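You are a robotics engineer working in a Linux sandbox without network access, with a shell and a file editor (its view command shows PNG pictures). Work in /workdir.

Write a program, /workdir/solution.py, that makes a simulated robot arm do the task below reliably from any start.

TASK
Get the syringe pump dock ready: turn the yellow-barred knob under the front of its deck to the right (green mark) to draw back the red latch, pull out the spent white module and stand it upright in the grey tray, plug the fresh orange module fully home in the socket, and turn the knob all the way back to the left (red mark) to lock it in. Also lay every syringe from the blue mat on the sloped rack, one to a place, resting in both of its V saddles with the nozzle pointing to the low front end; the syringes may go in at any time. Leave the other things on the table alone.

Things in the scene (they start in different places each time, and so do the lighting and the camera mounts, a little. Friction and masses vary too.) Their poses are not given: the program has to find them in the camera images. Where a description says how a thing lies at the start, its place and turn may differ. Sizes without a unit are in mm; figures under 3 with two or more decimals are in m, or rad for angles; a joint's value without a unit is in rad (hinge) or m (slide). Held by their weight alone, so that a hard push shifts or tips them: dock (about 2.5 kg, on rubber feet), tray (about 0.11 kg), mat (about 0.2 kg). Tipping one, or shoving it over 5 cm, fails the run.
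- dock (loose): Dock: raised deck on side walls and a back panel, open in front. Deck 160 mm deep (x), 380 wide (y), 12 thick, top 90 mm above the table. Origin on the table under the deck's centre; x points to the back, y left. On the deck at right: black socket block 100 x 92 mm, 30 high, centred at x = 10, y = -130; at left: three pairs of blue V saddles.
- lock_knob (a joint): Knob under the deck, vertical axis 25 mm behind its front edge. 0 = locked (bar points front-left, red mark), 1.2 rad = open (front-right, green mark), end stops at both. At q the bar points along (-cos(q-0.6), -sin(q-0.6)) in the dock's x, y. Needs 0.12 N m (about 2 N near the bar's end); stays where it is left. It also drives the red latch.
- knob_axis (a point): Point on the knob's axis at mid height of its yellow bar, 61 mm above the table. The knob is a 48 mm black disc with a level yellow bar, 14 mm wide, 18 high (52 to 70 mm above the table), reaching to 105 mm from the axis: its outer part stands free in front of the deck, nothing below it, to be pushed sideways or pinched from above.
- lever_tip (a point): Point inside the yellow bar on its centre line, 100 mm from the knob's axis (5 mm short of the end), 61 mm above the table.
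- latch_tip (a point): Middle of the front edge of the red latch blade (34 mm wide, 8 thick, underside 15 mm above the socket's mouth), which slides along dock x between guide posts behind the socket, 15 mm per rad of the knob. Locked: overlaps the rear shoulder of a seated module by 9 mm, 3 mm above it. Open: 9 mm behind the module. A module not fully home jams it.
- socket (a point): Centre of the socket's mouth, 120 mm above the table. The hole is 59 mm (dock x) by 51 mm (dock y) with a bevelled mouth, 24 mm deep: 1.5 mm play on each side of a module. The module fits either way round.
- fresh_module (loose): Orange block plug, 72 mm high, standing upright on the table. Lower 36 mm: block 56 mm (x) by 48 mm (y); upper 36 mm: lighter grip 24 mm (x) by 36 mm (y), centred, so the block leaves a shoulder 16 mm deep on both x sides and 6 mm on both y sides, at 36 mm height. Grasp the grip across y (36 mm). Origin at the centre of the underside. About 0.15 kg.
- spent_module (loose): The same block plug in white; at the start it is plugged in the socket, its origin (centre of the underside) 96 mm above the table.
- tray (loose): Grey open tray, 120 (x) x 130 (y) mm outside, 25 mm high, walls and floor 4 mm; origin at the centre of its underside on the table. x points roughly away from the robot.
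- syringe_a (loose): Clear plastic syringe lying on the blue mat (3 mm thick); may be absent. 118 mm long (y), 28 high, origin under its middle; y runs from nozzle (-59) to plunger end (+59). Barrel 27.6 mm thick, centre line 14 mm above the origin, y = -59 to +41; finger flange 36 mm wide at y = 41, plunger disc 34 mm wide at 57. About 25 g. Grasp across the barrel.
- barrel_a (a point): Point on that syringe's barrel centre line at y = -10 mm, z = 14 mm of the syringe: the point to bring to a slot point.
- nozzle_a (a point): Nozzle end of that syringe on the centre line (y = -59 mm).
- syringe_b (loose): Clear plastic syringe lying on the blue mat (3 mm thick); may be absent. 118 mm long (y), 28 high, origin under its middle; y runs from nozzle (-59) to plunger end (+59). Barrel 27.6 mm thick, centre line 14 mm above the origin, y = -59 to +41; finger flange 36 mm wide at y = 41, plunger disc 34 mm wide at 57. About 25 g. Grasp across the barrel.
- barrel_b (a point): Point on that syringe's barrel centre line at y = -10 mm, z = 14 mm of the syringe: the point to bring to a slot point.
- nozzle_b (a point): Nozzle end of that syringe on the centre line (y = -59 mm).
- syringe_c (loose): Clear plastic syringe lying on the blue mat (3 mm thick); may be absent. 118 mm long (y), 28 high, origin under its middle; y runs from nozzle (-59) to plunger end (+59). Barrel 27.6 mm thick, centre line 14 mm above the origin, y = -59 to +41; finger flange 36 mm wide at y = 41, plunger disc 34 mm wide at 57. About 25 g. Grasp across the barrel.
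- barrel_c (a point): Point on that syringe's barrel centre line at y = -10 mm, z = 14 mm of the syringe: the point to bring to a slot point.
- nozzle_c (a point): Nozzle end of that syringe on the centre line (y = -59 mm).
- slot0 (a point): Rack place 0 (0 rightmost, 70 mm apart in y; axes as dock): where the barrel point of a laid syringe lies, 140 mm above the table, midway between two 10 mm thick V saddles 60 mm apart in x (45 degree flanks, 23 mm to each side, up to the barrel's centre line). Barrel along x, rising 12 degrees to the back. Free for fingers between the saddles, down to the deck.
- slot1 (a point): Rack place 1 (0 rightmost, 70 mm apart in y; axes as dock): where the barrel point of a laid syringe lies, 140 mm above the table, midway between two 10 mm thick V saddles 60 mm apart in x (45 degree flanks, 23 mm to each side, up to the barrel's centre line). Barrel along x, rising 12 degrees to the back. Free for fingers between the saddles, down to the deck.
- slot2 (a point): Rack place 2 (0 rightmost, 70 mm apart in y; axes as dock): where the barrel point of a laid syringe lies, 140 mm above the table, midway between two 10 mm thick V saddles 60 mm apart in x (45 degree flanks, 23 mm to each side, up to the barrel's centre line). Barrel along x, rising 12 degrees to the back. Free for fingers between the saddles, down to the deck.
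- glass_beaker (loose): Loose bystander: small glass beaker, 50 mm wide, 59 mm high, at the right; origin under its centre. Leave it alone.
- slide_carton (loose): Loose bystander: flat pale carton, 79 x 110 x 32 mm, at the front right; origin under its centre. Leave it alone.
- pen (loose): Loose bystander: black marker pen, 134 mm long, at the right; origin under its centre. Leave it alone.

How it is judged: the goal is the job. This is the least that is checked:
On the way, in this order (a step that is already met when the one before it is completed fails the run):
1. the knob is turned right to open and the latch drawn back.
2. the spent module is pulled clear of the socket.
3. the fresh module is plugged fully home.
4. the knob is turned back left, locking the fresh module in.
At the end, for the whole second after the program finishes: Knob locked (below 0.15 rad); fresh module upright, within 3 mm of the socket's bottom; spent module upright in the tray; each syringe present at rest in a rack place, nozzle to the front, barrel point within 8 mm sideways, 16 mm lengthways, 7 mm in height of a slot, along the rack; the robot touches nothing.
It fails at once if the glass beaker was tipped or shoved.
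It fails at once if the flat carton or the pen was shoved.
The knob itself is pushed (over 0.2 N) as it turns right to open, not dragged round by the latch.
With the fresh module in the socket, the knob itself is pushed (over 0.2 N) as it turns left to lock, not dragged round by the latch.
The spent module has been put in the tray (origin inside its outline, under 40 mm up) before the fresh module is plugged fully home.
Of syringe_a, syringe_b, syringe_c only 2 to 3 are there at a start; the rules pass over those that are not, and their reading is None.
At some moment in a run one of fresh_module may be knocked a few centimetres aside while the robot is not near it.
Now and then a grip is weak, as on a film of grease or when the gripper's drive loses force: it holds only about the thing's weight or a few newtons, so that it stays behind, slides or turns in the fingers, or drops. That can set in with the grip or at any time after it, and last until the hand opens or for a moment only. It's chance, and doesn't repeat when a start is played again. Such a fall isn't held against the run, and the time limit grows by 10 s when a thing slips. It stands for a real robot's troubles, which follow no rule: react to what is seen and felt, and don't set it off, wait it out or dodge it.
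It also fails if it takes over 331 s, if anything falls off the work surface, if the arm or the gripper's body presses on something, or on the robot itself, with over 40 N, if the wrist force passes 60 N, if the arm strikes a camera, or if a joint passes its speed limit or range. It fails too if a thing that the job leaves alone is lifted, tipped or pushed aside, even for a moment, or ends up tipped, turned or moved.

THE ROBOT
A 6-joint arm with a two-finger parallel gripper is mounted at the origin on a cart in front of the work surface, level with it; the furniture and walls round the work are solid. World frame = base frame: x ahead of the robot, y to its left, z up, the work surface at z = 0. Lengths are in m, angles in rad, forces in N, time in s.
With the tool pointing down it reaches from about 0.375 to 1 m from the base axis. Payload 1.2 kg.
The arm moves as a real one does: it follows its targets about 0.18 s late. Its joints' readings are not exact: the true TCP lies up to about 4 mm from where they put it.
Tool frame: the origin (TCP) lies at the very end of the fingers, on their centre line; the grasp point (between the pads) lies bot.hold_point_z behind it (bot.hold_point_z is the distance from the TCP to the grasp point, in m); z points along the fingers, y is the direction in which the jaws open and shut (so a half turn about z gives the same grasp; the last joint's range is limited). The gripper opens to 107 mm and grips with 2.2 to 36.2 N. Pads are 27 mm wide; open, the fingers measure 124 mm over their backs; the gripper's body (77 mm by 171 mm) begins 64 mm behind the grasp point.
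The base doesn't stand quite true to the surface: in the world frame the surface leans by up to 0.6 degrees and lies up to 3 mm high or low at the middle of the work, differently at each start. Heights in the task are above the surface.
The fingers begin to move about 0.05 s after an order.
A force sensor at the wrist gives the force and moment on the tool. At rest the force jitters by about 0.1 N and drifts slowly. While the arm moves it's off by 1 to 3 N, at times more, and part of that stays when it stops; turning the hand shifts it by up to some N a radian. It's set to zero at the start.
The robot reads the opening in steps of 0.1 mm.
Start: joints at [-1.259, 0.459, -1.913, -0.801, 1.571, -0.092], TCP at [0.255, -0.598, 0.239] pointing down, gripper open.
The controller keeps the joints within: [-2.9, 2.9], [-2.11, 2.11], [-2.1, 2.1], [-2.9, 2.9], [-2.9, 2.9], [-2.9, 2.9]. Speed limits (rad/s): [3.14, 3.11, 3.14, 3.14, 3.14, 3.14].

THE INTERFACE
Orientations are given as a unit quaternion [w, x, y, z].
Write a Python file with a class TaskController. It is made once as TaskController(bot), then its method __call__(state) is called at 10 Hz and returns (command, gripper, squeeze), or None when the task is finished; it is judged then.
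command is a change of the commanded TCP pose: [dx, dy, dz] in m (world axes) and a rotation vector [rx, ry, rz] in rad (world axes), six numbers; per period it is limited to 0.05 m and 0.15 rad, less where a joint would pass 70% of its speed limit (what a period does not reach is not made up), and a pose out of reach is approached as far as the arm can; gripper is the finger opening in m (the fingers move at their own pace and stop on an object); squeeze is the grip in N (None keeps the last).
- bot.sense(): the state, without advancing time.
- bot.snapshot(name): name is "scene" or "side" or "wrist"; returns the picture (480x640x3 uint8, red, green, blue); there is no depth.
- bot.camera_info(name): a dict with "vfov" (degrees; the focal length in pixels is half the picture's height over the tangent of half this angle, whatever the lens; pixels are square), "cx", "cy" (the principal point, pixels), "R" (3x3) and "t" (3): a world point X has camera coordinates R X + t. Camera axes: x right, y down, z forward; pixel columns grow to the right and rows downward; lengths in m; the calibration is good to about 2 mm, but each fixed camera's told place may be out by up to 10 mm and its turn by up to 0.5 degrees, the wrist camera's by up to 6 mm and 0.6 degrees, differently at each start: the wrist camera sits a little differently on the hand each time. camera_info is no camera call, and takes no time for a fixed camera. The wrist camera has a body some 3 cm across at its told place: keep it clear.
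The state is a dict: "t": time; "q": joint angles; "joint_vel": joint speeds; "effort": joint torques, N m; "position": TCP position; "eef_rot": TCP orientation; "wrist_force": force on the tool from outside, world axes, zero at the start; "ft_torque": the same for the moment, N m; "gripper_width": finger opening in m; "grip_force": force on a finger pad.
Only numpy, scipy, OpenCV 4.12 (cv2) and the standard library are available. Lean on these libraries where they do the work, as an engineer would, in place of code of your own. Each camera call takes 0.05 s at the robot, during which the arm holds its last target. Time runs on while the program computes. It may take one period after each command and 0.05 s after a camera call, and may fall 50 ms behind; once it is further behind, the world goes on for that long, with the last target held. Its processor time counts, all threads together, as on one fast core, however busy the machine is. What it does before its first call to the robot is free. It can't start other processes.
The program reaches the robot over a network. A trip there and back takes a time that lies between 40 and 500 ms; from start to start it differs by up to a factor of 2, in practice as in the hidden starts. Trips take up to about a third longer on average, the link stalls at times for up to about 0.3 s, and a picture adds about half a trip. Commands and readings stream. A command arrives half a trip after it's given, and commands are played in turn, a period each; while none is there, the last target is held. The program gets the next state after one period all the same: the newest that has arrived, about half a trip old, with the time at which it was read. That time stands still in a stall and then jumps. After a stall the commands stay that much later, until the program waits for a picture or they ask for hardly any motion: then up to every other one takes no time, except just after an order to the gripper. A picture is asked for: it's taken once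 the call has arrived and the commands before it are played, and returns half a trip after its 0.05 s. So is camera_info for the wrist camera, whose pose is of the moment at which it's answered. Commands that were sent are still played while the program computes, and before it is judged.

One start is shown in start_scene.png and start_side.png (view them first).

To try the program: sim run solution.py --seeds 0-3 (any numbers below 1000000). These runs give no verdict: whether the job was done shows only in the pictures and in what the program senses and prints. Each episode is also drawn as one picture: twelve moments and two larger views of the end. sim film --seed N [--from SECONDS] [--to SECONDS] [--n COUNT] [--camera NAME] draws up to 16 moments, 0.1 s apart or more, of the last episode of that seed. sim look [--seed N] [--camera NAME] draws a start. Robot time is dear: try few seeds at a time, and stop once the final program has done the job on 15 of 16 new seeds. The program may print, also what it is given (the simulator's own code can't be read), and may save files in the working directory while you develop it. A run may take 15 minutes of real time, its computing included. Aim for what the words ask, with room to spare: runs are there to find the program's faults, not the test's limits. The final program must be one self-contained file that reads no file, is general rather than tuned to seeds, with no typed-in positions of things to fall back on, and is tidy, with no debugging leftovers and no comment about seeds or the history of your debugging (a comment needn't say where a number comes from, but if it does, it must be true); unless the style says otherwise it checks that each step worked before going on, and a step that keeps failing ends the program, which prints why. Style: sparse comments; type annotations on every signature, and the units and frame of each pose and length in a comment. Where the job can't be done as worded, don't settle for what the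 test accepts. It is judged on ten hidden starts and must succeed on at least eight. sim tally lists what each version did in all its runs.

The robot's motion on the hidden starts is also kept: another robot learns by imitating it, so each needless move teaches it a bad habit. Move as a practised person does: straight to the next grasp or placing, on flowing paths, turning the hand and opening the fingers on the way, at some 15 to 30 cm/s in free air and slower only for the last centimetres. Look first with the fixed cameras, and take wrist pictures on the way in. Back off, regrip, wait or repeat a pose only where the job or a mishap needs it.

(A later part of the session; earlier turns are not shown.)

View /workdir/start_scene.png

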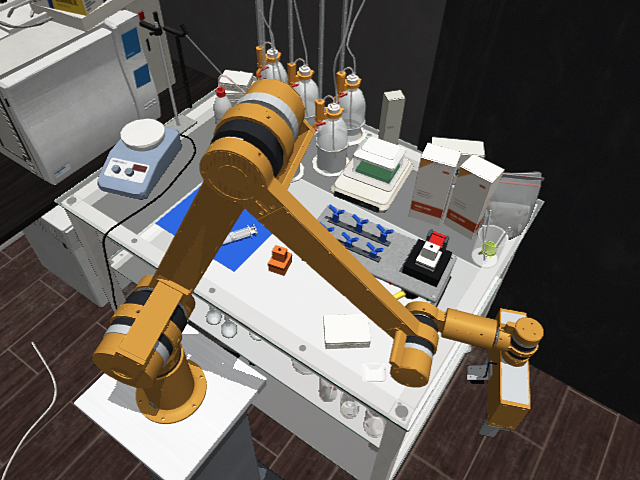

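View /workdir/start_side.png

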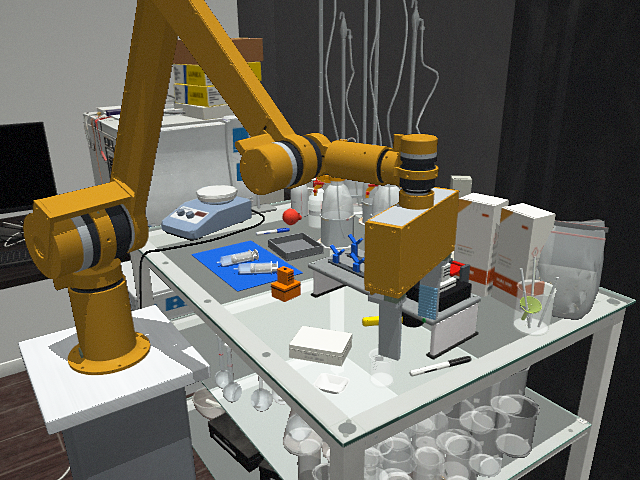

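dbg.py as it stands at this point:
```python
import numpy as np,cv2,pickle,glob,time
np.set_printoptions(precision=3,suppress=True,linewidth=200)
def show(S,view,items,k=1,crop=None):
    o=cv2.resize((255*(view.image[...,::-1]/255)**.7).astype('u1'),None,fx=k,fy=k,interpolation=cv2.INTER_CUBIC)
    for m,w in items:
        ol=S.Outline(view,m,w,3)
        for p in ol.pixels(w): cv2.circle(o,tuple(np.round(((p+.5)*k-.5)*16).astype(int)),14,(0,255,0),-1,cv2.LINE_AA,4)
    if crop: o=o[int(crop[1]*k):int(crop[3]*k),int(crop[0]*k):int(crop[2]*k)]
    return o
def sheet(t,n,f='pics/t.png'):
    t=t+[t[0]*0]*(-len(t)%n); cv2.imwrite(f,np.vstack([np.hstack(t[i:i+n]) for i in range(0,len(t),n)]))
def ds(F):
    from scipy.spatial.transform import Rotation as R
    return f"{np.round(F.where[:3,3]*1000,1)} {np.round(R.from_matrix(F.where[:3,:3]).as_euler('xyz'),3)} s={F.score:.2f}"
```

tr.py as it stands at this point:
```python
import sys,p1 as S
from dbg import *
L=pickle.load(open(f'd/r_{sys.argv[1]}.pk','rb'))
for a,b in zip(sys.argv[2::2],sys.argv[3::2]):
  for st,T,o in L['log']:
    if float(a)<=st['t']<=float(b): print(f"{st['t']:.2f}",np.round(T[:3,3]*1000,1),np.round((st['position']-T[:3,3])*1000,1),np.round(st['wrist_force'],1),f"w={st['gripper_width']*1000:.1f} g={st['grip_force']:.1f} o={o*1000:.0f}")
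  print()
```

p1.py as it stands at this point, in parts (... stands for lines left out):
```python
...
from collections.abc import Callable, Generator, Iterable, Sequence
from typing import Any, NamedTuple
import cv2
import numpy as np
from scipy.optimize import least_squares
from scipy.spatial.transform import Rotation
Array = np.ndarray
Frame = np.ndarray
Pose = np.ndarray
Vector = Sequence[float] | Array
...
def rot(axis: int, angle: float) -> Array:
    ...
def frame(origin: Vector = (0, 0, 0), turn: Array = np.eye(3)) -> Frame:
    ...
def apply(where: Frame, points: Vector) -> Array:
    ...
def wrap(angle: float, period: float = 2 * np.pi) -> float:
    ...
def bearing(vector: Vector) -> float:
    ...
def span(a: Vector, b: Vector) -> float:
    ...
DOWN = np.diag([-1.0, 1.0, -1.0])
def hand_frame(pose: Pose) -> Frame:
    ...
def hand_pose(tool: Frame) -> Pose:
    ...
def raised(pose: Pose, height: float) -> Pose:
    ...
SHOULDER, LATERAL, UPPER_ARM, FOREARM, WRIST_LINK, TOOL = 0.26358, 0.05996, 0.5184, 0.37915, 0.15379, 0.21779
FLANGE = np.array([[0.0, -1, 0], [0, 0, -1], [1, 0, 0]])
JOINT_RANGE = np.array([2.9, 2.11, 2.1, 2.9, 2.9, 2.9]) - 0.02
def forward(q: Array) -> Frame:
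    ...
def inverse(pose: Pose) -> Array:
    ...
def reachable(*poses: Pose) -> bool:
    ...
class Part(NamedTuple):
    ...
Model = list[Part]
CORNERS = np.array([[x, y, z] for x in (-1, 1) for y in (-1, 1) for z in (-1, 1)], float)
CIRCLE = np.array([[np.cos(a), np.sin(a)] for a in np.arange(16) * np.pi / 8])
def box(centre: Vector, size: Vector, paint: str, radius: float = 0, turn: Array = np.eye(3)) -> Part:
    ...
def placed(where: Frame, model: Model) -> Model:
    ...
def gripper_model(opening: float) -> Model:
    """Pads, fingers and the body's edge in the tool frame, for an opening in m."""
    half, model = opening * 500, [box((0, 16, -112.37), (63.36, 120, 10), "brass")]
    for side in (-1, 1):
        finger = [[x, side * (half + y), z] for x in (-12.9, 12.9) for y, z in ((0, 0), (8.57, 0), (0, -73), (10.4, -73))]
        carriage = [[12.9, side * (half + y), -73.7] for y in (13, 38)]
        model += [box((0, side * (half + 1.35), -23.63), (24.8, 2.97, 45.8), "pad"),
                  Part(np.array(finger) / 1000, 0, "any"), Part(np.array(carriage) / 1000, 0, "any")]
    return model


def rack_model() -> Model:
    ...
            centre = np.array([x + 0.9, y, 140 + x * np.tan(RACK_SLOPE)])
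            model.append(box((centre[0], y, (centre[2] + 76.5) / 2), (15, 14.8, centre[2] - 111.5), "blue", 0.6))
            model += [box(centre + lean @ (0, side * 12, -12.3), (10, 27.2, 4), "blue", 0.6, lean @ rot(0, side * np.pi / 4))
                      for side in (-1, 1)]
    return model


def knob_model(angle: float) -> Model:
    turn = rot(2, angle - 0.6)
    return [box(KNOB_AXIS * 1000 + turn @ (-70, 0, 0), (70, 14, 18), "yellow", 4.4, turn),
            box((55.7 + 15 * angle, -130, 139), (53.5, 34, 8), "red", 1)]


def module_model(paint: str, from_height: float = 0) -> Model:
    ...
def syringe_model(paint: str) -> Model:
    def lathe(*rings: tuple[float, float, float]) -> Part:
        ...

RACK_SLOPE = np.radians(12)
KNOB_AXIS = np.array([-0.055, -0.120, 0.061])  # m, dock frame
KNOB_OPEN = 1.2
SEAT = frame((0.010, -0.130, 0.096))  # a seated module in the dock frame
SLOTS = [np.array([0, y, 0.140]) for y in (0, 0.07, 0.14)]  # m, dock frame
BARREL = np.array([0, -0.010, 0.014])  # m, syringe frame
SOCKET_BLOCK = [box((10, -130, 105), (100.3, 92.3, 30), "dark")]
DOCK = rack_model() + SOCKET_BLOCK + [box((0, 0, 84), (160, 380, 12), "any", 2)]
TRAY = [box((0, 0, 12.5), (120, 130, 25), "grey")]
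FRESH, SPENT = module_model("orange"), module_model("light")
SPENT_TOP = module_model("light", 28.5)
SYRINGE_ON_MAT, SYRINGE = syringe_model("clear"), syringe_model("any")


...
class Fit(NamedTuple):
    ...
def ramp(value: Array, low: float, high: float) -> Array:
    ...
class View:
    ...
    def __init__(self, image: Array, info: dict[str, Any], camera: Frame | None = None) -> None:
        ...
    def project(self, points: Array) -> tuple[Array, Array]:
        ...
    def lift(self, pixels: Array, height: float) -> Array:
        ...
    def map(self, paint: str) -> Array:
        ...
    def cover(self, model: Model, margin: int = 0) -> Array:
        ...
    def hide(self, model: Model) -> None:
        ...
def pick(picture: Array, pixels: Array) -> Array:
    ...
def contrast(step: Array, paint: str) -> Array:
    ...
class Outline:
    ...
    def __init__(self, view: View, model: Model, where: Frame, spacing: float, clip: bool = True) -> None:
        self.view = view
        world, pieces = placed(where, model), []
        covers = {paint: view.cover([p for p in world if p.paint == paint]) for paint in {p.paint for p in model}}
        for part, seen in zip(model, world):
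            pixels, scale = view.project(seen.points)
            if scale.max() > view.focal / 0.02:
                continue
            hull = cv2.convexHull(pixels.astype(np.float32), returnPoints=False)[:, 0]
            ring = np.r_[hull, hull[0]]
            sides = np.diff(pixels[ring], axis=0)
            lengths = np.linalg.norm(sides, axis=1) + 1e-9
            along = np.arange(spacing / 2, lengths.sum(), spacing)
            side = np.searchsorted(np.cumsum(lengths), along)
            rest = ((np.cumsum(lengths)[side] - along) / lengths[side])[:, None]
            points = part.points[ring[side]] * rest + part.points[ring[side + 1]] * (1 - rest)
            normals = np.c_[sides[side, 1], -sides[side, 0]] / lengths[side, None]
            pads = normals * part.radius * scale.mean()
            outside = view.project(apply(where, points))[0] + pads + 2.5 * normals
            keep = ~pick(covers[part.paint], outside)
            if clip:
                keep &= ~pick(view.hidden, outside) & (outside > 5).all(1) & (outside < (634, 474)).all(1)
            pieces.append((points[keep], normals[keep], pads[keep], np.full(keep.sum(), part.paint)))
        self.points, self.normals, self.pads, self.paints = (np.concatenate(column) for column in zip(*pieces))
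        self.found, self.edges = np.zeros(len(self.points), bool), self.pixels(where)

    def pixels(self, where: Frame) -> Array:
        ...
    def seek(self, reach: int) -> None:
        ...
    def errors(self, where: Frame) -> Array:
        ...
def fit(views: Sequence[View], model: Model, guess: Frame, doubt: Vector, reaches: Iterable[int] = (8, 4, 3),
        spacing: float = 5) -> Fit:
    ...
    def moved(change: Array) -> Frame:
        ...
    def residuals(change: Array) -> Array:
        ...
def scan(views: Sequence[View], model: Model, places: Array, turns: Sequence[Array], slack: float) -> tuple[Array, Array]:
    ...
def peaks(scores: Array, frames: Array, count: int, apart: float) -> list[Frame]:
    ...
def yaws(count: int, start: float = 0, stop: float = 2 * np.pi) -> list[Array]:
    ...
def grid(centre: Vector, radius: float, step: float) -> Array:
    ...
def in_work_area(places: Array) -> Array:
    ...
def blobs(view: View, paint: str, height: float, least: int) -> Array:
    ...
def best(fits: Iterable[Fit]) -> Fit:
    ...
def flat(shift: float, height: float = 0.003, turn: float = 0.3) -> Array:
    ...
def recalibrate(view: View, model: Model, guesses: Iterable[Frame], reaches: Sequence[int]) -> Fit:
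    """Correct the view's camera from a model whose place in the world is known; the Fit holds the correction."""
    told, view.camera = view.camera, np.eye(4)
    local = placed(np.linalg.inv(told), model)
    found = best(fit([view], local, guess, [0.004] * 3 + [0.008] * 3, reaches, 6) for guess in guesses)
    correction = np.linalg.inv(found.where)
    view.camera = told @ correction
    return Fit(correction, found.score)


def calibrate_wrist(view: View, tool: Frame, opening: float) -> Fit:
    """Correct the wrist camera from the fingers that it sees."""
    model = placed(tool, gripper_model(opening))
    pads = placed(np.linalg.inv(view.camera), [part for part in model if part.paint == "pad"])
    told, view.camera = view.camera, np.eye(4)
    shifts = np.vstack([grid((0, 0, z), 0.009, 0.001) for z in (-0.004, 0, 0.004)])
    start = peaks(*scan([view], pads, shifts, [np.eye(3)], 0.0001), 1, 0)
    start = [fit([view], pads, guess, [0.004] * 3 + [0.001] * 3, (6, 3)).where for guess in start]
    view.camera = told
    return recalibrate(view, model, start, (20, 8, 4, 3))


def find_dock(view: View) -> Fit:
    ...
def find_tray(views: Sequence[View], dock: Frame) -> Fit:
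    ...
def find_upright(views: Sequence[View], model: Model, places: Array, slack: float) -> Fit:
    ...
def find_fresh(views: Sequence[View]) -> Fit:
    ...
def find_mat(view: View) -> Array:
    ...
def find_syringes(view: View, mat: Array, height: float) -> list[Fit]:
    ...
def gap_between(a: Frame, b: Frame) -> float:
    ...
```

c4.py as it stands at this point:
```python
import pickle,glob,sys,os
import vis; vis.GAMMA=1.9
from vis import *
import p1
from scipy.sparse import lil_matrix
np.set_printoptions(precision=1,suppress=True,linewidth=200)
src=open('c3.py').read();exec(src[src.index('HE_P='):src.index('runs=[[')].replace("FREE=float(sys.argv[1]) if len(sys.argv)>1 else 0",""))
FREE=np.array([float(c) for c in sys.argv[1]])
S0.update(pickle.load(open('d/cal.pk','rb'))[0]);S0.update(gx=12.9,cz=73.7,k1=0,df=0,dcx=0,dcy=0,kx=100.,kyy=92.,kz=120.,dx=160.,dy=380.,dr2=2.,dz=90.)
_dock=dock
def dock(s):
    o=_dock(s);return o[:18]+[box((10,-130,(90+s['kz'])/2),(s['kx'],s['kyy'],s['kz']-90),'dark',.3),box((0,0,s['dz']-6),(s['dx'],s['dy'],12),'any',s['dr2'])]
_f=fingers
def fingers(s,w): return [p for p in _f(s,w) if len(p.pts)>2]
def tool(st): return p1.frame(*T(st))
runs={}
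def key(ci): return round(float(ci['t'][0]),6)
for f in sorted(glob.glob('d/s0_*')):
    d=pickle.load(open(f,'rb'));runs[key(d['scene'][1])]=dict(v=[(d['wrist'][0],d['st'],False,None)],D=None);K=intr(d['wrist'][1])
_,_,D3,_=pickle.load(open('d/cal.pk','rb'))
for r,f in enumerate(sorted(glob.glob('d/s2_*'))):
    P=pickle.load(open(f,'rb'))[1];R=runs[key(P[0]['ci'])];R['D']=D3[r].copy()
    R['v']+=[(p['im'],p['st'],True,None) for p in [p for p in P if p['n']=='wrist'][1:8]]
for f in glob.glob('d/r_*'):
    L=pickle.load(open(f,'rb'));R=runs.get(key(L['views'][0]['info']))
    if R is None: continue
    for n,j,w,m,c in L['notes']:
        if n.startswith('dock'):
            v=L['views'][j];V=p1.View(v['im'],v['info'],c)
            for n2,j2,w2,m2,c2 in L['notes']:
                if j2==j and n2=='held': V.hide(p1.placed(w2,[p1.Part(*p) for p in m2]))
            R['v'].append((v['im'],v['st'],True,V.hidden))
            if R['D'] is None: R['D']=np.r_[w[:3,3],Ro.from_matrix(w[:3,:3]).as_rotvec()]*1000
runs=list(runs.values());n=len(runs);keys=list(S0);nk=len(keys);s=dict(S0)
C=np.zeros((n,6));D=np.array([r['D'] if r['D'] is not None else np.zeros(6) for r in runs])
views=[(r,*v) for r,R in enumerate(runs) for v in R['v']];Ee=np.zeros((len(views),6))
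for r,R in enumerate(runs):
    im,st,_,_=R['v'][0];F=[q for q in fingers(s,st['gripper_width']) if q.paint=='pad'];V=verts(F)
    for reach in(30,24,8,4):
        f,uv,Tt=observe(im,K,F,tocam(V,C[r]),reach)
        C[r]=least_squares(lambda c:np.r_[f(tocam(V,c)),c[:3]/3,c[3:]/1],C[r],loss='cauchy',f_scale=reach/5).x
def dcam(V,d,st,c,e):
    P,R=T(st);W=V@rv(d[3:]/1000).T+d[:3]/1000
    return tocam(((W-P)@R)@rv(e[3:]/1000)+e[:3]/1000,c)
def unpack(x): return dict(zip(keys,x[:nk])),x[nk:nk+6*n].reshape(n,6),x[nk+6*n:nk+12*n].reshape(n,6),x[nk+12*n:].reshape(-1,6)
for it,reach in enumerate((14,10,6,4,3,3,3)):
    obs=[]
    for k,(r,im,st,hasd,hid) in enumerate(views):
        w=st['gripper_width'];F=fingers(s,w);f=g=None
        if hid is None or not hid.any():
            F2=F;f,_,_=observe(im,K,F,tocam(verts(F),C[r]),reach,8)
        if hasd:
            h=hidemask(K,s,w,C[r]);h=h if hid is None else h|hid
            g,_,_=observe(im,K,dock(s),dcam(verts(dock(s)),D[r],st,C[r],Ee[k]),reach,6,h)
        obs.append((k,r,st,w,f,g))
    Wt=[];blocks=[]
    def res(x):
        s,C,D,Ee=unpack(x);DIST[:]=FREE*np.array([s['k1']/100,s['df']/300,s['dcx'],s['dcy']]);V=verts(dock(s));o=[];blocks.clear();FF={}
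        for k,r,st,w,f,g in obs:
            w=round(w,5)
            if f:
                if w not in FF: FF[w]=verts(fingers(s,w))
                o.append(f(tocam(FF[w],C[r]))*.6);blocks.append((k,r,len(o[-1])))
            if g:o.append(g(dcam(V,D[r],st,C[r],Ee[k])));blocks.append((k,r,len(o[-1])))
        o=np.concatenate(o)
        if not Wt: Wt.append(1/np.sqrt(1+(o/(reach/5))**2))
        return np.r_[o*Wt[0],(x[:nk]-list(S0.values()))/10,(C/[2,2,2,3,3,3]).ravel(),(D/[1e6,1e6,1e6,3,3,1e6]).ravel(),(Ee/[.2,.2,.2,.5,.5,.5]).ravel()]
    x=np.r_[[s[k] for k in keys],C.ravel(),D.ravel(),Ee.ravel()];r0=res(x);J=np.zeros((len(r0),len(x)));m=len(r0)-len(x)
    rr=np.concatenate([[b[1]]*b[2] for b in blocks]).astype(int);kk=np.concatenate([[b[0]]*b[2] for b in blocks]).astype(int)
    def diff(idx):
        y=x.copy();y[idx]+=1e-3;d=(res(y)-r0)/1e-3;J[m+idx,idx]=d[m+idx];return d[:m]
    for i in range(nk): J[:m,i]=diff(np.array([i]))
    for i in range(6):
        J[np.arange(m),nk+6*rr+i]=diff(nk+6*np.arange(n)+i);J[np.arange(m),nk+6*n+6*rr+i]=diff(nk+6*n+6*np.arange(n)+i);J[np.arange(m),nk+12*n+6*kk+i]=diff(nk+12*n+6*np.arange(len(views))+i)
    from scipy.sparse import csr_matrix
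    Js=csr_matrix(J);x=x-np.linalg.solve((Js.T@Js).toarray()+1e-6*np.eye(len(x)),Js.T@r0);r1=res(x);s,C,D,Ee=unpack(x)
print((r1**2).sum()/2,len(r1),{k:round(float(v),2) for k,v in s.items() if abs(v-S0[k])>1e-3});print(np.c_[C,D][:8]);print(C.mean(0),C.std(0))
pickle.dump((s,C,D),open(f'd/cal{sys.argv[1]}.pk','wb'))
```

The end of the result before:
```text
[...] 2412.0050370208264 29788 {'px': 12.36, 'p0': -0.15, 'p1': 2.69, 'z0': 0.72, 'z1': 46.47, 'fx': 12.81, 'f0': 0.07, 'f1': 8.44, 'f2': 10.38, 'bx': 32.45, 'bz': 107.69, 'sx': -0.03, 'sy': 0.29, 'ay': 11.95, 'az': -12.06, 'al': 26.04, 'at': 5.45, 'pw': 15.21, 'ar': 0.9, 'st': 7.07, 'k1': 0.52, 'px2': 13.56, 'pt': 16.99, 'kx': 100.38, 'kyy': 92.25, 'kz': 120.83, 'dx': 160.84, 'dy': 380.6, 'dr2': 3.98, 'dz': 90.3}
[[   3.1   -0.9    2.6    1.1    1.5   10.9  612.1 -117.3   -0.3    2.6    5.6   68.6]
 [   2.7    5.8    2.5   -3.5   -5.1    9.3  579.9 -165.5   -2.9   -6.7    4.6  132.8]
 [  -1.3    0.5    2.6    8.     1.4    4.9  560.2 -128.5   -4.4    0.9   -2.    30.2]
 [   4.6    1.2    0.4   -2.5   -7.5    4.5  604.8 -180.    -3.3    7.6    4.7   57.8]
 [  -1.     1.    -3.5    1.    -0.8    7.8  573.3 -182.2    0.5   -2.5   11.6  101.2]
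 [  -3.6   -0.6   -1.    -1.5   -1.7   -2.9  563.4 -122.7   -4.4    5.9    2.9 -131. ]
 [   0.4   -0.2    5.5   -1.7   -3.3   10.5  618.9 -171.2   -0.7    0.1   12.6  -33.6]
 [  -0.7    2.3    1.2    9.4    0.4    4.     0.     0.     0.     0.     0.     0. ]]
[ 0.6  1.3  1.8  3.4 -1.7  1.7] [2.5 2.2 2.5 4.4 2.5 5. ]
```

```bash
cd /workdir; python3 - <<'E'
s=open('p1.py').read()
a=s.index("    half, model = opening");b=s.index("def knob_model")
s=s[:a]+'''    half, model = opening * 500, [box((0, 16, -113.19), (65.8, 80, 10), "brass")]
    for side in (-1, 1):
        finger = [[x, side * (half + y), z] for x in (-12.8, 12.8) for y, z in ((0, 0), (8.4, 0), (0, -76), (10.4, -76))]
        model += [box((0, side * (half + 1.26), -23.63), (24.7, 2.83, 45.83), "pad"), Part(np.array(finger) / 1000, 0, "any")]
    return model


def rack_model() -> Model:
    model, lean = [], rot(1, -RACK_SLOPE)
    for y in (0, 70, 140):
        for x in (-30, 30):
            centre = np.array([x, y, 140 + x * np.tan(RACK_SLOPE)])
            model.append(box((x, y, (centre[2] + 77.2) / 2), (13.6, 15.2, centre[2] - 110.8), "blue", 0.9))
            model += [box(centre + lean @ (0, side * 12, -12.1), (10, 26, 5.5), "blue", 0.9, lean @ rot(0, side * np.pi / 4))
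                      for side in (-1, 1)]
    return model


'''+s[b:]
s=s.replace('box((10, -130, 105), (100.3, 92.3, 30), "dark")','box((10, -130, 105.4), (100.3, 92.2, 30.8), "dark", 0.3)').replace('box((0, 0, 84), (160, 380, 12), "any", 2)','box((0, 0, 84.3), (160.8, 380.6, 12), "any", 4)')
s=s.replace("[0.004] * 3 + [0.008] * 3","[0.004] * 3 + [0.005] * 3").replace("(20, 8, 4, 3))","(14, 8, 4, 3, 3))").replace("(outside < (634, 474))","(outside < (634, 476))")
open('p1.py','w').write(s)
E
cat > t5.py <<'E'
import sys,p1 as S
from dbg import *
def tool(st): return S.frame(st['position'],S.Rotation.from_quat(st['eef_rot'],scalar_first=True).as_matrix())
s,C,D=pickle.load(open('d/cal0000.pk','rb'))
for r,f in enumerate(sorted(glob.glob('d/s0_*'))):
    d=pickle.load(open(f,'rb'));V=S.View(*d['wrist']);HE=np.linalg.inv(tool(d['st']))@V.camera;c=S.calibrate_wrist(V,tool(d['st']),d['st']['gripper_width'])
    x=np.r_[HE[:3,:3]@c.where[:3,3],S.Rotation.from_matrix(c.where[:3,:3]).as_rotvec()]*1000
    print(r,np.round(C[r],1),np.round(x-C[r],1),round(c.score,2),int(V.project(S.apply(tool(d['st']),(.0329,.016,-.10819)))[0][1]))
E
python3 t5.py
```

```text
0 [ 3.1 -0.9  2.8  0.9  1.3 10.8] [ 0.3 -0.2  0.2 -1.2  0.7 -4.4] 0.79 488
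1 [ 2.6  5.8  2.7 -3.5 -5.   9.2] [-1.9 -0.6 -1.6 16.9  3.1 -4.2] 0.75 466
2 [-1.3  0.5  2.8  7.9  1.3  4.9] [-0.3  0.1  0.1  3.  -0.6 -1.5] 0.78 458
3 [ 4.5  1.2  0.6 -2.3 -7.7  4.6] [-1.7 -0.5 -1.1 14.3  1.  -8.1] 0.75 469
4 [-1.   1.  -3.3  0.6 -0.8  7.8] [ 0.2  0.5  0.1 -2.4 -3.6 -0.2] 0.8 424
5 [-3.6 -0.6 -0.8 -1.9 -1.7 -2.9] [ 0.4  0.7  0.2 -5.8 -4.3  0.7] 0.79 417
6 [ 0.3 -0.2  5.7 -1.5 -3.6 10.6] [ 0.1  0.1  0.1  0.3 -1.5 -5.6] 0.77 485
7 [-0.8  2.3  1.4  9.4  0.4  4.1] [-0.5  1.   0.3  2.8 -5.4  2.2] 0.81 455
8 [ 3.7 -0.5 -2.1  8.5 -4.9 -3. ] [-0.5  1.1  0.2  3.4 -5.7  1.5] 0.78 464
9 [ 2.7  4.3 -2.3  6.2  1.7  4.9] [-0.2  0.4  0.1  0.9 -2.   1. ] 0.81 455
10 [ 0.4  3.   1.5  8.6 -3.4 -4.9] [-0.4  0.6  0.2  2.9 -3.6  0.2] 0.77 463
11 [-0.3 -1.3  2.3  3.5 -2.9  0.8] [ 1.3  0.4  0.9 -9.7 -2.4 -0.4] 0.53 469
12 [-0.4 -1.9  3.1  5.1 -3.9 -1.8] [-0.3  0.5  0.1  2.  -2.6  0.5] 0.78 465
13 [-2.8  1.1  4.2  7.4  0.5  0.9] [-0.9 -1.4  0.6  1.3  6.8  4.8] 0.53 454
14 [-2.5  5.7  3.7 12.7  2.3  1.2] [-0.3  0.5  0.1  2.9 -2.4 -0.1] 0.76 459
15 [ 2.7 -0.5  2.3 -0.6 -0.6  1.8] [-1.6  0.  -0.9 11.5  0.3  0.7] 0.76 469
16 [-3.9  2.   4.6  3.8 -3.7 -5.5] [-0.1  0.6  0.1  0.7 -3.5  0.6] 0.78 448
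17 [ 3.4  0.1  5.2  0.5 -2.3 -1.9] [ 0.4  0.4  0.4 -3.7 -2.7 -0. ] 0.76 506
18 [ 3.2  2.   4.2  0.8 -2.8 -1.3] [ 0.   0.5  0.1 -0.2 -2.7 -0.7] 0.78 496
19 [ 1.   3.7  0.9  3.5 -1.2 -4.5] [ 0.   0.1 -0.1  1.  -0.5 -1. ] 0.73 460
```

```bash
cd /workdir; python3 - <<'E'
s=open('c4.py').read()
s=s.replace("S0.update(pickle.load(open('d/cal.pk','rb'))[0]);S0.update(gx=12.9,cz=73.7,k1=0,df=0,dcx=0,dcy=0,kx=100.,kyy=92.,kz=120.,dx=160.,dy=380.,dr2=2.,dz=90.)","S0=pickle.load(open('d/cal0000.pk','rb'))[0];S0.update(bx2=float(sys.argv[2]),bz2=float(sys.argv[3]))")
s=s.replace("return [p for p in _f(s,w) if len(p.pts)>2]","return [p for p in _f(s,w) if len(p.pts)>2][:-1]+[Part(np.array([[x,y,-z] for x,z in((s['bx'],s['bz']),(s['bx2'],s['bz2']),(0,s['bz'])) for y in(-24,56)])/1000,0,'body')]")
s=s.replace("f'd/cal{sys.argv[1]}.pk'","f'd/calb{sys.argv[2]}.pk'").replace("(14,10,6,4,3,3,3)","(20,14,10,6,4,3,3,3)")
open('c4.py','w').write(s)
s=open('vis.py').read().replace("(635,475)","(635,478)");open('vis.py','w').write(s)
E
export OMP_NUM_THREADS=1 OPENBLAS_NUM_THREADS=1; python3 c4.py 0000 21 94.5 > oa & python3 c4.py 0000 13 86 > ob & python3 c4.py 0000 27 101 > oc; wait; cat oa ob oc
```

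```text
2534.3084121879037 31426 {'px': 12.32, 'p0': -0.17, 'p1': 2.67, 'z0': 0.51, 'z1': 46.36, 'fx': 12.77, 'f0': 0.01, 'f1': 8.41, 'f2': 10.35, 'bx': 18.24, 'bz': 90.15, 'sx': -1.5, 'sy': 0.06, 'ay': 11.88, 'az': -12.38, 'al': 26.14, 'at': 5.52, 'pw': 15.43, 'ar': 1.05, 'st': 9.67, 'px2': 10.58, 'pt': 20.31, 'kx': 100.3, 'kyy': 92.07, 'kz': 120.66, 'dx': 160.63, 'dy': 380.02, 'dr2': 3.89, 'dz': 90.27, 'bx2': 18.8, 'bz2': 90.74}
[[   3.2   -0.9    3.2   -0.4    0.6    9.5  612.1 -117.5   -0.2    1.4    5.2   69.8]
 [   2.     6.5    2.8   -1.5   -9.1   13.1  581.4 -165.8   -2.8   -5.6    8.9  120. ]
 [  -0.8    0.6    3.6    4.1    1.1    6.   560.3 -128.4   -4.1    1.     0.1   29.3]
 [   4.6    1.4    1.    -3.7   -9.2    2.9  604.8 -180.3   -3.1    5.3    4.7   58.3]
 [  -1.8    1.2   -3.8    5.1   -1.3   10.   572.4 -182.2    1.1   -1.9   17.1   99.6]
 [  -4.4   -0.5   -1.5    2.5   -1.9   -0.8  562.6 -122.4   -3.4    6.8    8.8 -132.6]
 [   0.2   -0.2    5.8   -1.    -4.3    9.3  618.6 -171.3   -0.6   -1.3   13.2  -32.7]
 [  -0.2    2.4    2.1    4.9   -0.3    4.3    0.     0.     0.     0.     0.     0. ]]
[ 0.9  1.4  2.5  0.4 -2.4  1.9] [2.6 2.3 2.6 3.2 3.1 5.3]
2544.9155504339005 31346 {'px': 12.32, 'p0': -0.17, 'z0': 0.47, 'z1': 46.29, 'fx': 12.77, 'f0': 0.0, 'f1': 8.41, 'f2': 10.35, 'bx': 19.0, 'bz': 90.94, 'sx': -1.51, 'sy': 0.07, 'ay': 11.88, 'az': -12.38, 'al': 26.14, 'at': 5.51, 'pw': 15.43, 'ar': 1.05, 'st': 9.66, 'px2': 10.57, 'pt': 20.33, 'kx': 100.31, 'kyy': 92.07, 'kz': 120.67, 'dx': 160.65, 'dy': 380.06, 'dr2': 3.9, 'dz': 90.25}
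[[   3.2   -0.9    3.3   -0.3    0.4    9.3  612.  -117.6   -0.3    1.2    5.4   70. ]
 [   2.     6.6    2.9   -1.6   -9.5   12.6  581.5 -165.9   -2.9   -6.     8.7  120.2]
 [  -0.8    0.5    3.7    4.     1.2    5.2  560.3 -128.5   -4.2    0.7    0.1   30. ]
 [   4.7    1.4    1.1   -4.2   -9.8    2.1  605.  -180.5   -3.2    4.8    4.4   58.6]
 [  -1.8    1.2   -3.7    5.2   -1.3    9.8  572.4 -182.2    1.    -2.    17.2   99.8]
 [  -4.5   -0.5   -1.4    2.5   -1.9   -0.7  562.6 -122.4   -3.5    6.9    8.9 -132.7]
 [   0.2   -0.2    5.8   -1.    -4.5    8.8  618.6 -171.4   -0.6   -1.6   13.2  -32.5]
 [  -0.2    2.4    2.2    4.5   -0.4    4.2    0.     0.     0.     0.     0.     0. ]]
[ 0.9  1.4  2.6  0.3 -2.5  1.7] [2.6 2.3 2.6 3.1 3.2 5.2]
2520.229722265126 30807 {'px': 12.32, 'p0': -0.16, 'p1': 2.68, 'z0': 0.5, 'z1': 46.4, 'fx': 12.76, 'f0': 0.01, 'f1': 8.42, 'f2': 10.35, 'bx': 17.06, 'bz': 88.65, 'sx': -1.51, 'sy': 0.06, 'ay': 11.88, 'az': -12.37, 'al': 26.14, 'at': 5.53, 'pw': 15.44, 'ar': 1.05, 'st': 9.69, 'px2': 10.57, 'pt': 20.29, 'kx': 100.3, 'kyy': 92.07, 'kz': 120.65, 'dx': 160.63, 'dy': 380.01, 'dr2': 3.91, 'dz': 90.28, 'bx2': 26.59, 'bz2': 101.3}
[[   3.2   -0.9    3.1   -0.2    1.3   11.3  612.1 -117.2    0.1    2.8    5.1   68.8]
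 [   2.1    6.5    3.    -2.6   -8.3   14.7  581.6 -165.5   -2.8   -4.5    8.1  119.1]
 [  -0.9    0.7    3.5    4.4    1.2    8.2  560.4 -128.2   -4.     1.9    0.2   27.6]
 [   4.6    1.3    0.9   -3.5   -8.4    4.4  604.8 -180.1   -3.     6.5    4.8   57.4]
 [  -1.8    1.2   -3.9    5.5   -1.5    9.8  572.3 -182.3    1.1   -2.1   17.3   99.6]
 [  -4.5   -0.4   -1.6    2.8   -2.    -0.8  562.5 -122.4   -3.3    6.7    9.  -132.7]
 [   0.2   -0.2    5.8   -1.5   -3.5   10.9  618.8 -171.1   -0.5   -0.1   12.6  -33.7]
 [  -0.1    2.4    2.2    4.1   -0.3    4.     0.     0.     0.     0.     0.     0. ]]
[ 0.9  1.4  2.5  0.3 -2.2  2.3] [2.6 2.3 2.6 2.7 2.9 5.7]
```

```bash
cd /workdir; python3 - <<'E'
s=open('c4.py').read()
s=s.replace("S0=pickle.load(open('d/cal0000.pk','rb'))[0];S0.update(bx2=float(sys.argv[2]),bz2=float(sys.argv[3]))","S0=pickle.load(open('d/calb21.pk','rb'))[0];S0.update(bx=18.5,bz=90.4,pxo=0.,ax=10.,pb=94.,rise=6.38,half=30.,st=float(sys.argv[2]))")
s=s.replace("[:-1]+[Part(np.array([[x,y,-z] for x,z in((s['bx'],s['bz']),(s['bx2'],s['bz2']),(0,s['bz'])) for y in(-24,56)])/1000,0,'body')]","")
s=s.replace("    o=_dock(s);return o[:18]+","""    o=[];L=ry(-s['st']/30)
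    for k in range(3):
        for e in(-1,1):
            c=np.array([s['sx']+e*s['half'],70*k,140+e*s['rise']])
            for g in(-1,1): o.append(box(c+L@(0,g*s['ay'],s['az']),(s['ax'],s['al'],s['at']),'blue',s['ar'],L@rx(g*np.pi/4)))
            o.append(box((c[0]+s['pxo'],c[1],(c[2]-s['pt']+s['pb'])/2),(s['px2'],s['pw'],c[2]-s['pt']-s['pb']),'blue',s['ar']))
    return o+""").replace("calb{","calc{").replace("(20,14,10,6,4,3,3,3)","(20,14,10,6,4,3,3,3,3,3)")
s=s.replace("if R is None: continue","if R is None or '6667' in f or '7694' in f: continue")
open('c4.py','w').write(s)
E
export OMP_NUM_THREADS=1 OPENBLAS_NUM_THREADS=1; python3 c4.py 0000 6.3 > oa & python3 c4.py 0000 0 > ob; wait; cat oa ob; python3 tr.py 7694 7.3 10.6 | cut -c1-80;python3 tr.py 6667 13 14.6 24 27| cut -c1-100
```

```text
1710.1807154884536 27436 {'px': 12.34, 'p0': -0.17, 'p1': 2.66, 'z0': 0.56, 'z1': 46.39, 'fx': 12.8, 'f0': 0.02, 'f1': 8.4, 'f2': 10.3, 'bx': 25.39, 'bz': 98.71, 'sx': 0.36, 'ay': 11.87, 'az': -11.99, 'al': 26.0, 'at': 6.01, 'pw': 15.61, 'ar': 1.21, 'st': 6.2, 'px2': 9.95, 'pt': 20.32, 'kx': 99.96, 'kyy': 92.09, 'kz': 120.51, 'dx': 161.11, 'dy': 381.2, 'dr2': 5.89, 'dz': 90.26, 'pxo': -2.1, 'ax': 9.84, 'pb': 93.67, 'rise': 5.87, 'half': 29.56}
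[[   2.5   -0.8    2.6    4.3    0.2    9.7  611.8 -117.6    0.     1.8    0.3   69.8]
 [   1.8    4.7    1.7    5.6    0.7    3.6    0.     0.     0.     0.     0.     0. ]
 [  -1.     0.5    3.4    5.5    1.6    5.3  560.7 -128.3   -3.8    1.5   -7.    30.3]
 [   3.9    1.5    0.5    0.9  -10.3    2.7  605.1 -180.6   -3.2    4.7   -3.7   58.1]
 [  -1.4    1.1   -3.3    3.    -1.1    9.   573.3 -181.9    1.2   -1.6    6.4  100.6]
 [  -4.    -0.6   -1.    -0.2   -1.6   -2.   563.4 -122.4   -3.4    7.1    1.3 -131.2]
 [  -0.6   -0.     5.3    4.    -5.3    9.3  618.6 -171.5   -0.5   -1.4    5.9  -32.9]
 [  -0.4    2.5    1.9    6.1   -0.5    4.4    0.     0.     0.     0.     0.     0. ]]
[ 0.6  1.4  2.2  2.7 -2.   1.4] [2.4 2.1 2.5 2.7 2.9 4.6]
1578.7505346668718 25250 {'px': 12.33, 'p0': -0.18, 'p1': 2.66, 'z0': 0.59, 'z1': 46.42, 'fx': 12.8, 'f0': 0.02, 'f1': 8.38, 'f2': 10.31, 'bx': 25.63, 'bz': 98.96, 'sx': 0.26, 'ay': 9.17, 'az': -14.63, 'al': 32.33, 'at': 4.54, 'pw': 14.39, 'ar': -0.98, 'st': 5.93, 'px2': 8.96, 'pt': 20.93, 'kx': 99.95, 'kyy': 92.05, 'kz': 120.5, 'dx': 160.99, 'dy': 380.99, 'dr2': 5.53, 'dz': 90.15, 'pxo': -2.24, 'ax': 9.16, 'pb': 94.76, 'rise': 5.67, 'half': 29.76}
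[[   2.6   -0.9    2.6    4.3    0.7    9.2  611.8 -117.7    0.     1.5    0.1   70.3]
 [   1.8    4.7    1.7    5.3    0.7    3.6    0.     0.     0.     0.     0.     0. ]
 [  -1.     0.5    3.4    5.1    1.7    4.9  560.6 -128.4   -3.7    1.1   -5.5   30.4]
 [   4.     1.5    0.5    1.   -10.5    1.8  605.  -180.7   -3.1    4.2   -3.3   58.5]
 [  -1.2    1.1   -3.3    1.7   -0.8    8.8  573.4 -181.8    1.4   -2.1    6.8  100.6]
 [  -3.9   -0.6   -1.    -0.8   -1.6   -2.1  563.3 -122.4   -3.3    6.8    2.1 -131.3]
 [  -0.5   -0.2    5.3    3.9   -4.6    8.7  618.6 -171.4   -0.5   -0.9    5.6  -32.1]
 [  -0.3    2.5    1.9    5.9   -0.5    4.4    0.     0.     0.     0.     0.     0. ]]
[ 0.7  1.3  2.2  2.4 -2.   1.3] [2.4 2.1 2.4 2.7 2.9 4.5]
7.34 [ 453.2 -286.    60.5] [ 6.1 17.3 15.3] [0.7 0.8 0.1] w=30.0 g=0.0 o=30
7.44 [ 451.5 -295.1   60.5] [ 7.1 25.4  8.9] [ 0.   0.7 -0.2] w=30.0 g=0.0 o=30
7.53 [ 450.8 -304.9   60.5] [ 6.9 33.5  4.7] [0.8 0.8 0.1] w=30.0 g=0.0 o=30
7.65 [ 451.4 -314.8   60.5] [ 4.6 38.9  1.6] [0.5 1.7 0.1] w=30.0 g=0.0 o=30
7.75 [ 453.1 -324.5   60.5] [ 1.1 43.   0.8] [0.4 2.7 1.1] w=30.0 g=0.8 o=30
7.84 [ 456.1 -333.9   60.4] [-3.5 45.3  0.7] [-0.5  2.7  0.6] w=30.0 g=0.8 o=30
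7.95 [ 460.2 -342.9   60.3] [-8.9 44.4  0.8] [-1.2  4.1  0.5] w=30.0 g=0.9 o=30
8.04 [ 464.7 -350.7   60.2] [-13.7  43.3   0.8] [-1.3  2.5  1.1] w=30.0 g=0.9 o=
8.14 [ 468.7 -356.6   60.1] [-16.7  39.5   0.9] [-1.6  1.7  1.9] w=30.0 g=1.0 o=
8.24 [ 471.6 -360.4   60. ] [-17.5  33.8   0.9] [-0.7  2.3  2.1] w=30.0 g=1.1 o=
8.33 [ 473.3 -362.4   60. ] [-16.3  27.6   0.9] [-1.1  3.5  1.6] w=30.0 g=1.1 o=
8.44 [ 473.9 -363.1   60. ] [-12.6  19.2   0.7] [-1.4  2.5  1.6] w=30.0 g=1.0 o=
8.53 [ 474.4 -363.6   59.9] [-9.4 13.3  0.2] [-1.4  2.   1.1] w=30.0 g=1.0 o=30
8.65 [ 474.9 -364.2   59.9] [-5.9  7.9 -0.4] [0.2 2.1 1.1] w=30.0 g=0.9 o=30
8.74 [ 475.3 -364.7   59.9] [-4.2  5.5 -0.6] [0.  2.5 0.7] w=30.0 g=0.9 o=30
8.85 [ 475.8 -365.2   59.9] [-3.   4.  -0.5] [ 0.2  2.9 -0.2] w=30.0 g=0.8 o=30
8.94 [ 476.3 -365.7   59.9] [-2.6  3.4 -0.4] [-0.7  4.1 -2.3] w=30.0 g=1.7 o=30
9.03 [ 476.7 -366.3   59.9] [-2.8  3.7 -0.3] [-0.9  5.2 -2.8] w=30.0 g=2.1 o=30
9.14 [ 477.2 -366.8   59.9] [-2.5  3.2 -0.3] [-1.   4.3 -3. ] w=30.0 g=2.0 o=30
9.25 [ 477.6 -367.2   59.8] [-2.2  2.9 -0.1] [-1.3  4.3 -3.2] w=30.0 g=2.0 o=30
9.34 [ 477.9 -367.6   59.8] [-2.1  2.6 -0.1] [-1.5  4.2 -3.1] w=30.0 g=2.0 o=30
9.44 [ 478.2 -367.8   59.8] [-1.8  2.2 -0. ] [-1.2  4.6 -3.4] w=30.0 g=2.0 o=30
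9.54 [ 478.2 -367.9   59.8] [-1.4  1.7 -0. ] [-1.5  4.4 -3.2] w=30.0 g=2.0 o=30
9.64 [ 478.3 -368.    59.8] [-1.   1.2 -0. ] [-1.   4.3 -3.3] w=30.0 g=2.0 o=30
9.74 [ 478.3 -368.    59.8] [-0.6  0.8 -0. ] [-1.3  4.1 -3.5] w=30.0 g=2.0 o=30
9.84 [ 478.3 -368.    59.8] [-0.3  0.5 -0. ] [-1.2  4.3 -3.4] w=30.0 g=2.0 o=30
9.95 [ 478.3 -368.    59.8] [-0.1  0.2 -0. ] [-1.3  4.1 -3.6] w=30.0 g=2.0 o=30
10.04 [ 478.3 -368.    59.8] [-0.1  0.2 -0. ] [-1.6  4.3 -3.7] w=30.0 g=2.0 o=30
10.14 [ 478.3 -368.    59.8] [-0.   0.1 -0. ] [-1.3  4.4 -3.8] w=30.0 g=2.0 o=30
10.24 [ 477.8 -367.4   59.8] [ 0.5 -0.5 -0. ] [-1.5  4.4 -3.8] w=30.0 g=2.0 o=30
10.34 [ 476.5 -365.9   59.9] [ 1.8 -2.  -0.1] [-1.6  4.1 -3.9] w=30.0 g=2.0 o=30
10.44 [ 474.9 -364.    59.9] [ 3.4 -3.9 -0.1] [-1.7  4.2 -3.7] w=30.0 g=2.0 o=30
10.54 [ 473.2 -362.1   60. ] [ 5.  -5.8 -0.1] [-1.7  4.2 -3.6] w=30.0 g=2.0 o=30

13.04 [ 605.  -291.6  138.8] [ 0.3  0.3 -0.1] [-0.6  0.3  1.1] w=36.0 g=20.0 o=0
13.14 [ 605.  -291.6  139.6] [ 0.3  0.3 -0.8] [-0.7  0.3  1.3] w=36.0 g=20.0 o=0
13.24 [ 605.  -291.6  141.8] [ 0.3  0.3 -3.1] [-0.7  0.2  1.8] w=36.0 g=20.0 o=0
13.34 [ 605.  -291.6  145.6] [ 0.3  0.3 -6.8] [-0.7  0.4  2.6] w=36.0 g=20.0 o=0
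13.43 [ 605.  -291.6  150.8] [  0.3   0.3 -12.1] [-0.7  0.4  2.6] w=36.0 g=20.0 o=0
13.54 [ 605.  -291.6  156.8] [  0.3   0.3 -18.1] [ 0.2 -0.1  0.9] w=36.0 g=20.0 o=0
13.64 [ 603.7 -291.   164.2] [  0.9  -0.  -24.5] [-0.4  0.2 -2.2] w=36.0 g=20.0 o=0
13.74 [ 600.1 -289.   174.1] [  4.6  -2.1 -30.7] [-0.1  0.1 -1.6] w=36.0 g=20.0 o=0
13.84 [ 594.  -285.6  186.7] [ 10.9  -5.6 -37.6] [-0.4  0.2 -2.4] w=36.0 g=20.0 o=0
13.94 [ 586.1 -278.1  199.9] [ 18.6 -13.  -44.2] [-0.4  0.3 -1.9] w=36.0 g=20.0 o=0
14.04 [ 578.3 -264.3  210.1] [ 25.4 -25.9 -46.7] [ 0.7 -0.3 -1.5] w=36.0 g=20.0 o=0
14.14 [ 571.6 -244.9  216. ] [ 28.6 -43.  -42.9] [-0.1  0.2 -1.7] w=36.0 g=20.0 o=0
14.24 [ 566.2 -220.1  217.8] [ 28.2 -64.  -32.9] [-0.2 -0.2 -0.8] w=36.0 g=20.0 o=0
14.34 [ 561.4 -192.5  217.6] [ 25.7 -84.3 -20.4] [-0.9 -0.5 -1. ] w=36.0 g=20.0 o=0
14.43 [ 556.6 -164.9  217.3] [  23.8 -100.4  -10.6] [-0.7  0.1 -1.6] w=36.0 g=20.0 o=0
14.54 [ 551.8 -137.3  217. ] [  21.7 -108.4   -3. ] [-0.6  0.2 -1.4] w=36.0 g=20.0 o=0

24.00 [431.5  54.   62.9] [ -2.4   3.  -15.8] [0.2 1.1 4.5] w=36.0 g=20.0 o=0
24.10 [434.9  47.2  78.3] [ -5.8   9.8 -31.2] [0.2 0.9 4.5] w=36.0 g=20.0 o=0
24.20 [440.2  36.8  97.8] [-11.5  20.2 -49.9] [-0.4  0.4 -1.8] w=36.0 g=20.0 o=0
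24.30 [447.   23.2 119.5] [-18.5  32.8 -66.9] [-0.2  0.2 -2.2] w=36.0 g=20.0 o=0
24.40 [454.5   8.4 142. ] [-23.9  44.5 -79.9] [-0.6  0.4 -2.9] w=36.0 g=20.0 o=0
24.50 [462.2  -6.9 163.5] [-28.   53.7 -86.9] [ 0.7  0.4 -2.5] w=36.0 g=20.0 o=0
24.60 [470.9 -24.1 181.1] [-31.4  61.4 -86.6] [-1.3  0.6 -2.5] w=36.0 g=20.0 o=0
24.70 [480.8 -43.8 193.5] [-37.1  69.4 -78.4] [-6.9  3.3 -3.2] w=36.0 g=20.0 o=0
24.79 [492.  -66.1 200.5] [-42.1  78.9 -66. ] [-4.4  1.9 -3.5] w=36.0 g=20.0 o=0
24.89 [504.2 -90.3 203. ] [-43.9  87.4 -47.5] [ 0.   0.7 -2.5] w=36.0 g=20.0 o=0
25.00 [ 516.8 -115.3  203.1] [-47.1  94.  -27.6] [ 0.3  0.2 -1.9] w=36.0 g=20.0 o=0
25.10 [ 529.4 -140.2  202.2] [-50.   99.8 -13.1] [-0.4  0.3 -1.5] w=36.0 g=20.0 o=0
25.20 [ 541.9 -165.1  200.3] [-51.6 103.3  -2. ] [-0.   0.5 -1.3] w=36.0 g=20.0 o=0
25.30 [ 554.5 -190.1  198. ] [-52.4 104.9   4.9] [-0.3  0.8 -1.2] w=36.0 g=20.0 o=0
25.39 [ 567.  -215.   195.6] [-53.8 107.5   8.6] [-1.4  0.7 -1.5] w=36.0 g=20.0 o=0
25.49 [ 579.6 -239.9  193.2] [-54.  107.6  10.8] [-0.3 -0.2 -2.4] w=36.0 g=20.0 o=0
25.60 [ 590.7 -261.9  191.1] [-51.5 102.6  11.5] [-0.6  0.1 -1.9] w=36.0 g=20.0 o=0
25.70 [ 598.7 -277.9  189.6] [-47.1  93.6  11.1] [ 0.5 -0.5 -2.4] w=36.0 g=20.0 o=0
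25.80 [ 603.7 -287.7  188.6] [-39.4  78.3   9.9] [-1.1  0.4 -2.3] w=36.0 g=20.0 o=0
25.90 [ 605.5 -291.3  188.3] [-29.1  57.4   7.8] [ 0.6  0.8 -2.3] w=36.0 g=20.0 o=0
26.00 [ 605.6 -291.5  188.3] [-18.6  35.9   5.2] [-0.8  0.2 -1.4] w=36.0 g=20.0 o=0
26.10 [ 605.6 -291.5  188.3] [-10.6  18.9   2.8] [ 0.9  0.1 -1.8] w=36.0 g=20.0 o=0
26.20 [ 605.6 -291.5  188.3] [-5.5  7.7  1.2] [ 0.2  0.1 -2.1] w=36.0 g=20.0 o=0
26.30 [ 605.  -291.8  188.7] [-2.2  2.4  0.1] [-0.1 -0.3 -2. ] w=36.0 g=20.0 o=0
26.72 [ 605.2 -292.1  186.4] [-0.2  0.3  2.5] [-0.6  0.3 -1.8] w=36.0 g=20.0 o=0
26.82 [ 605.6 -292.6  183.1] [-0.5  0.6  5.5] [-0.5  0.  -1.7] w=36.0 g=20.0 o=0
26.92 [ 605.9 -293.1  179.1] [-0.8  1.1  9.4] [-0.6  0.3 -1.5] w=36.0 g=20.0 o=0
```

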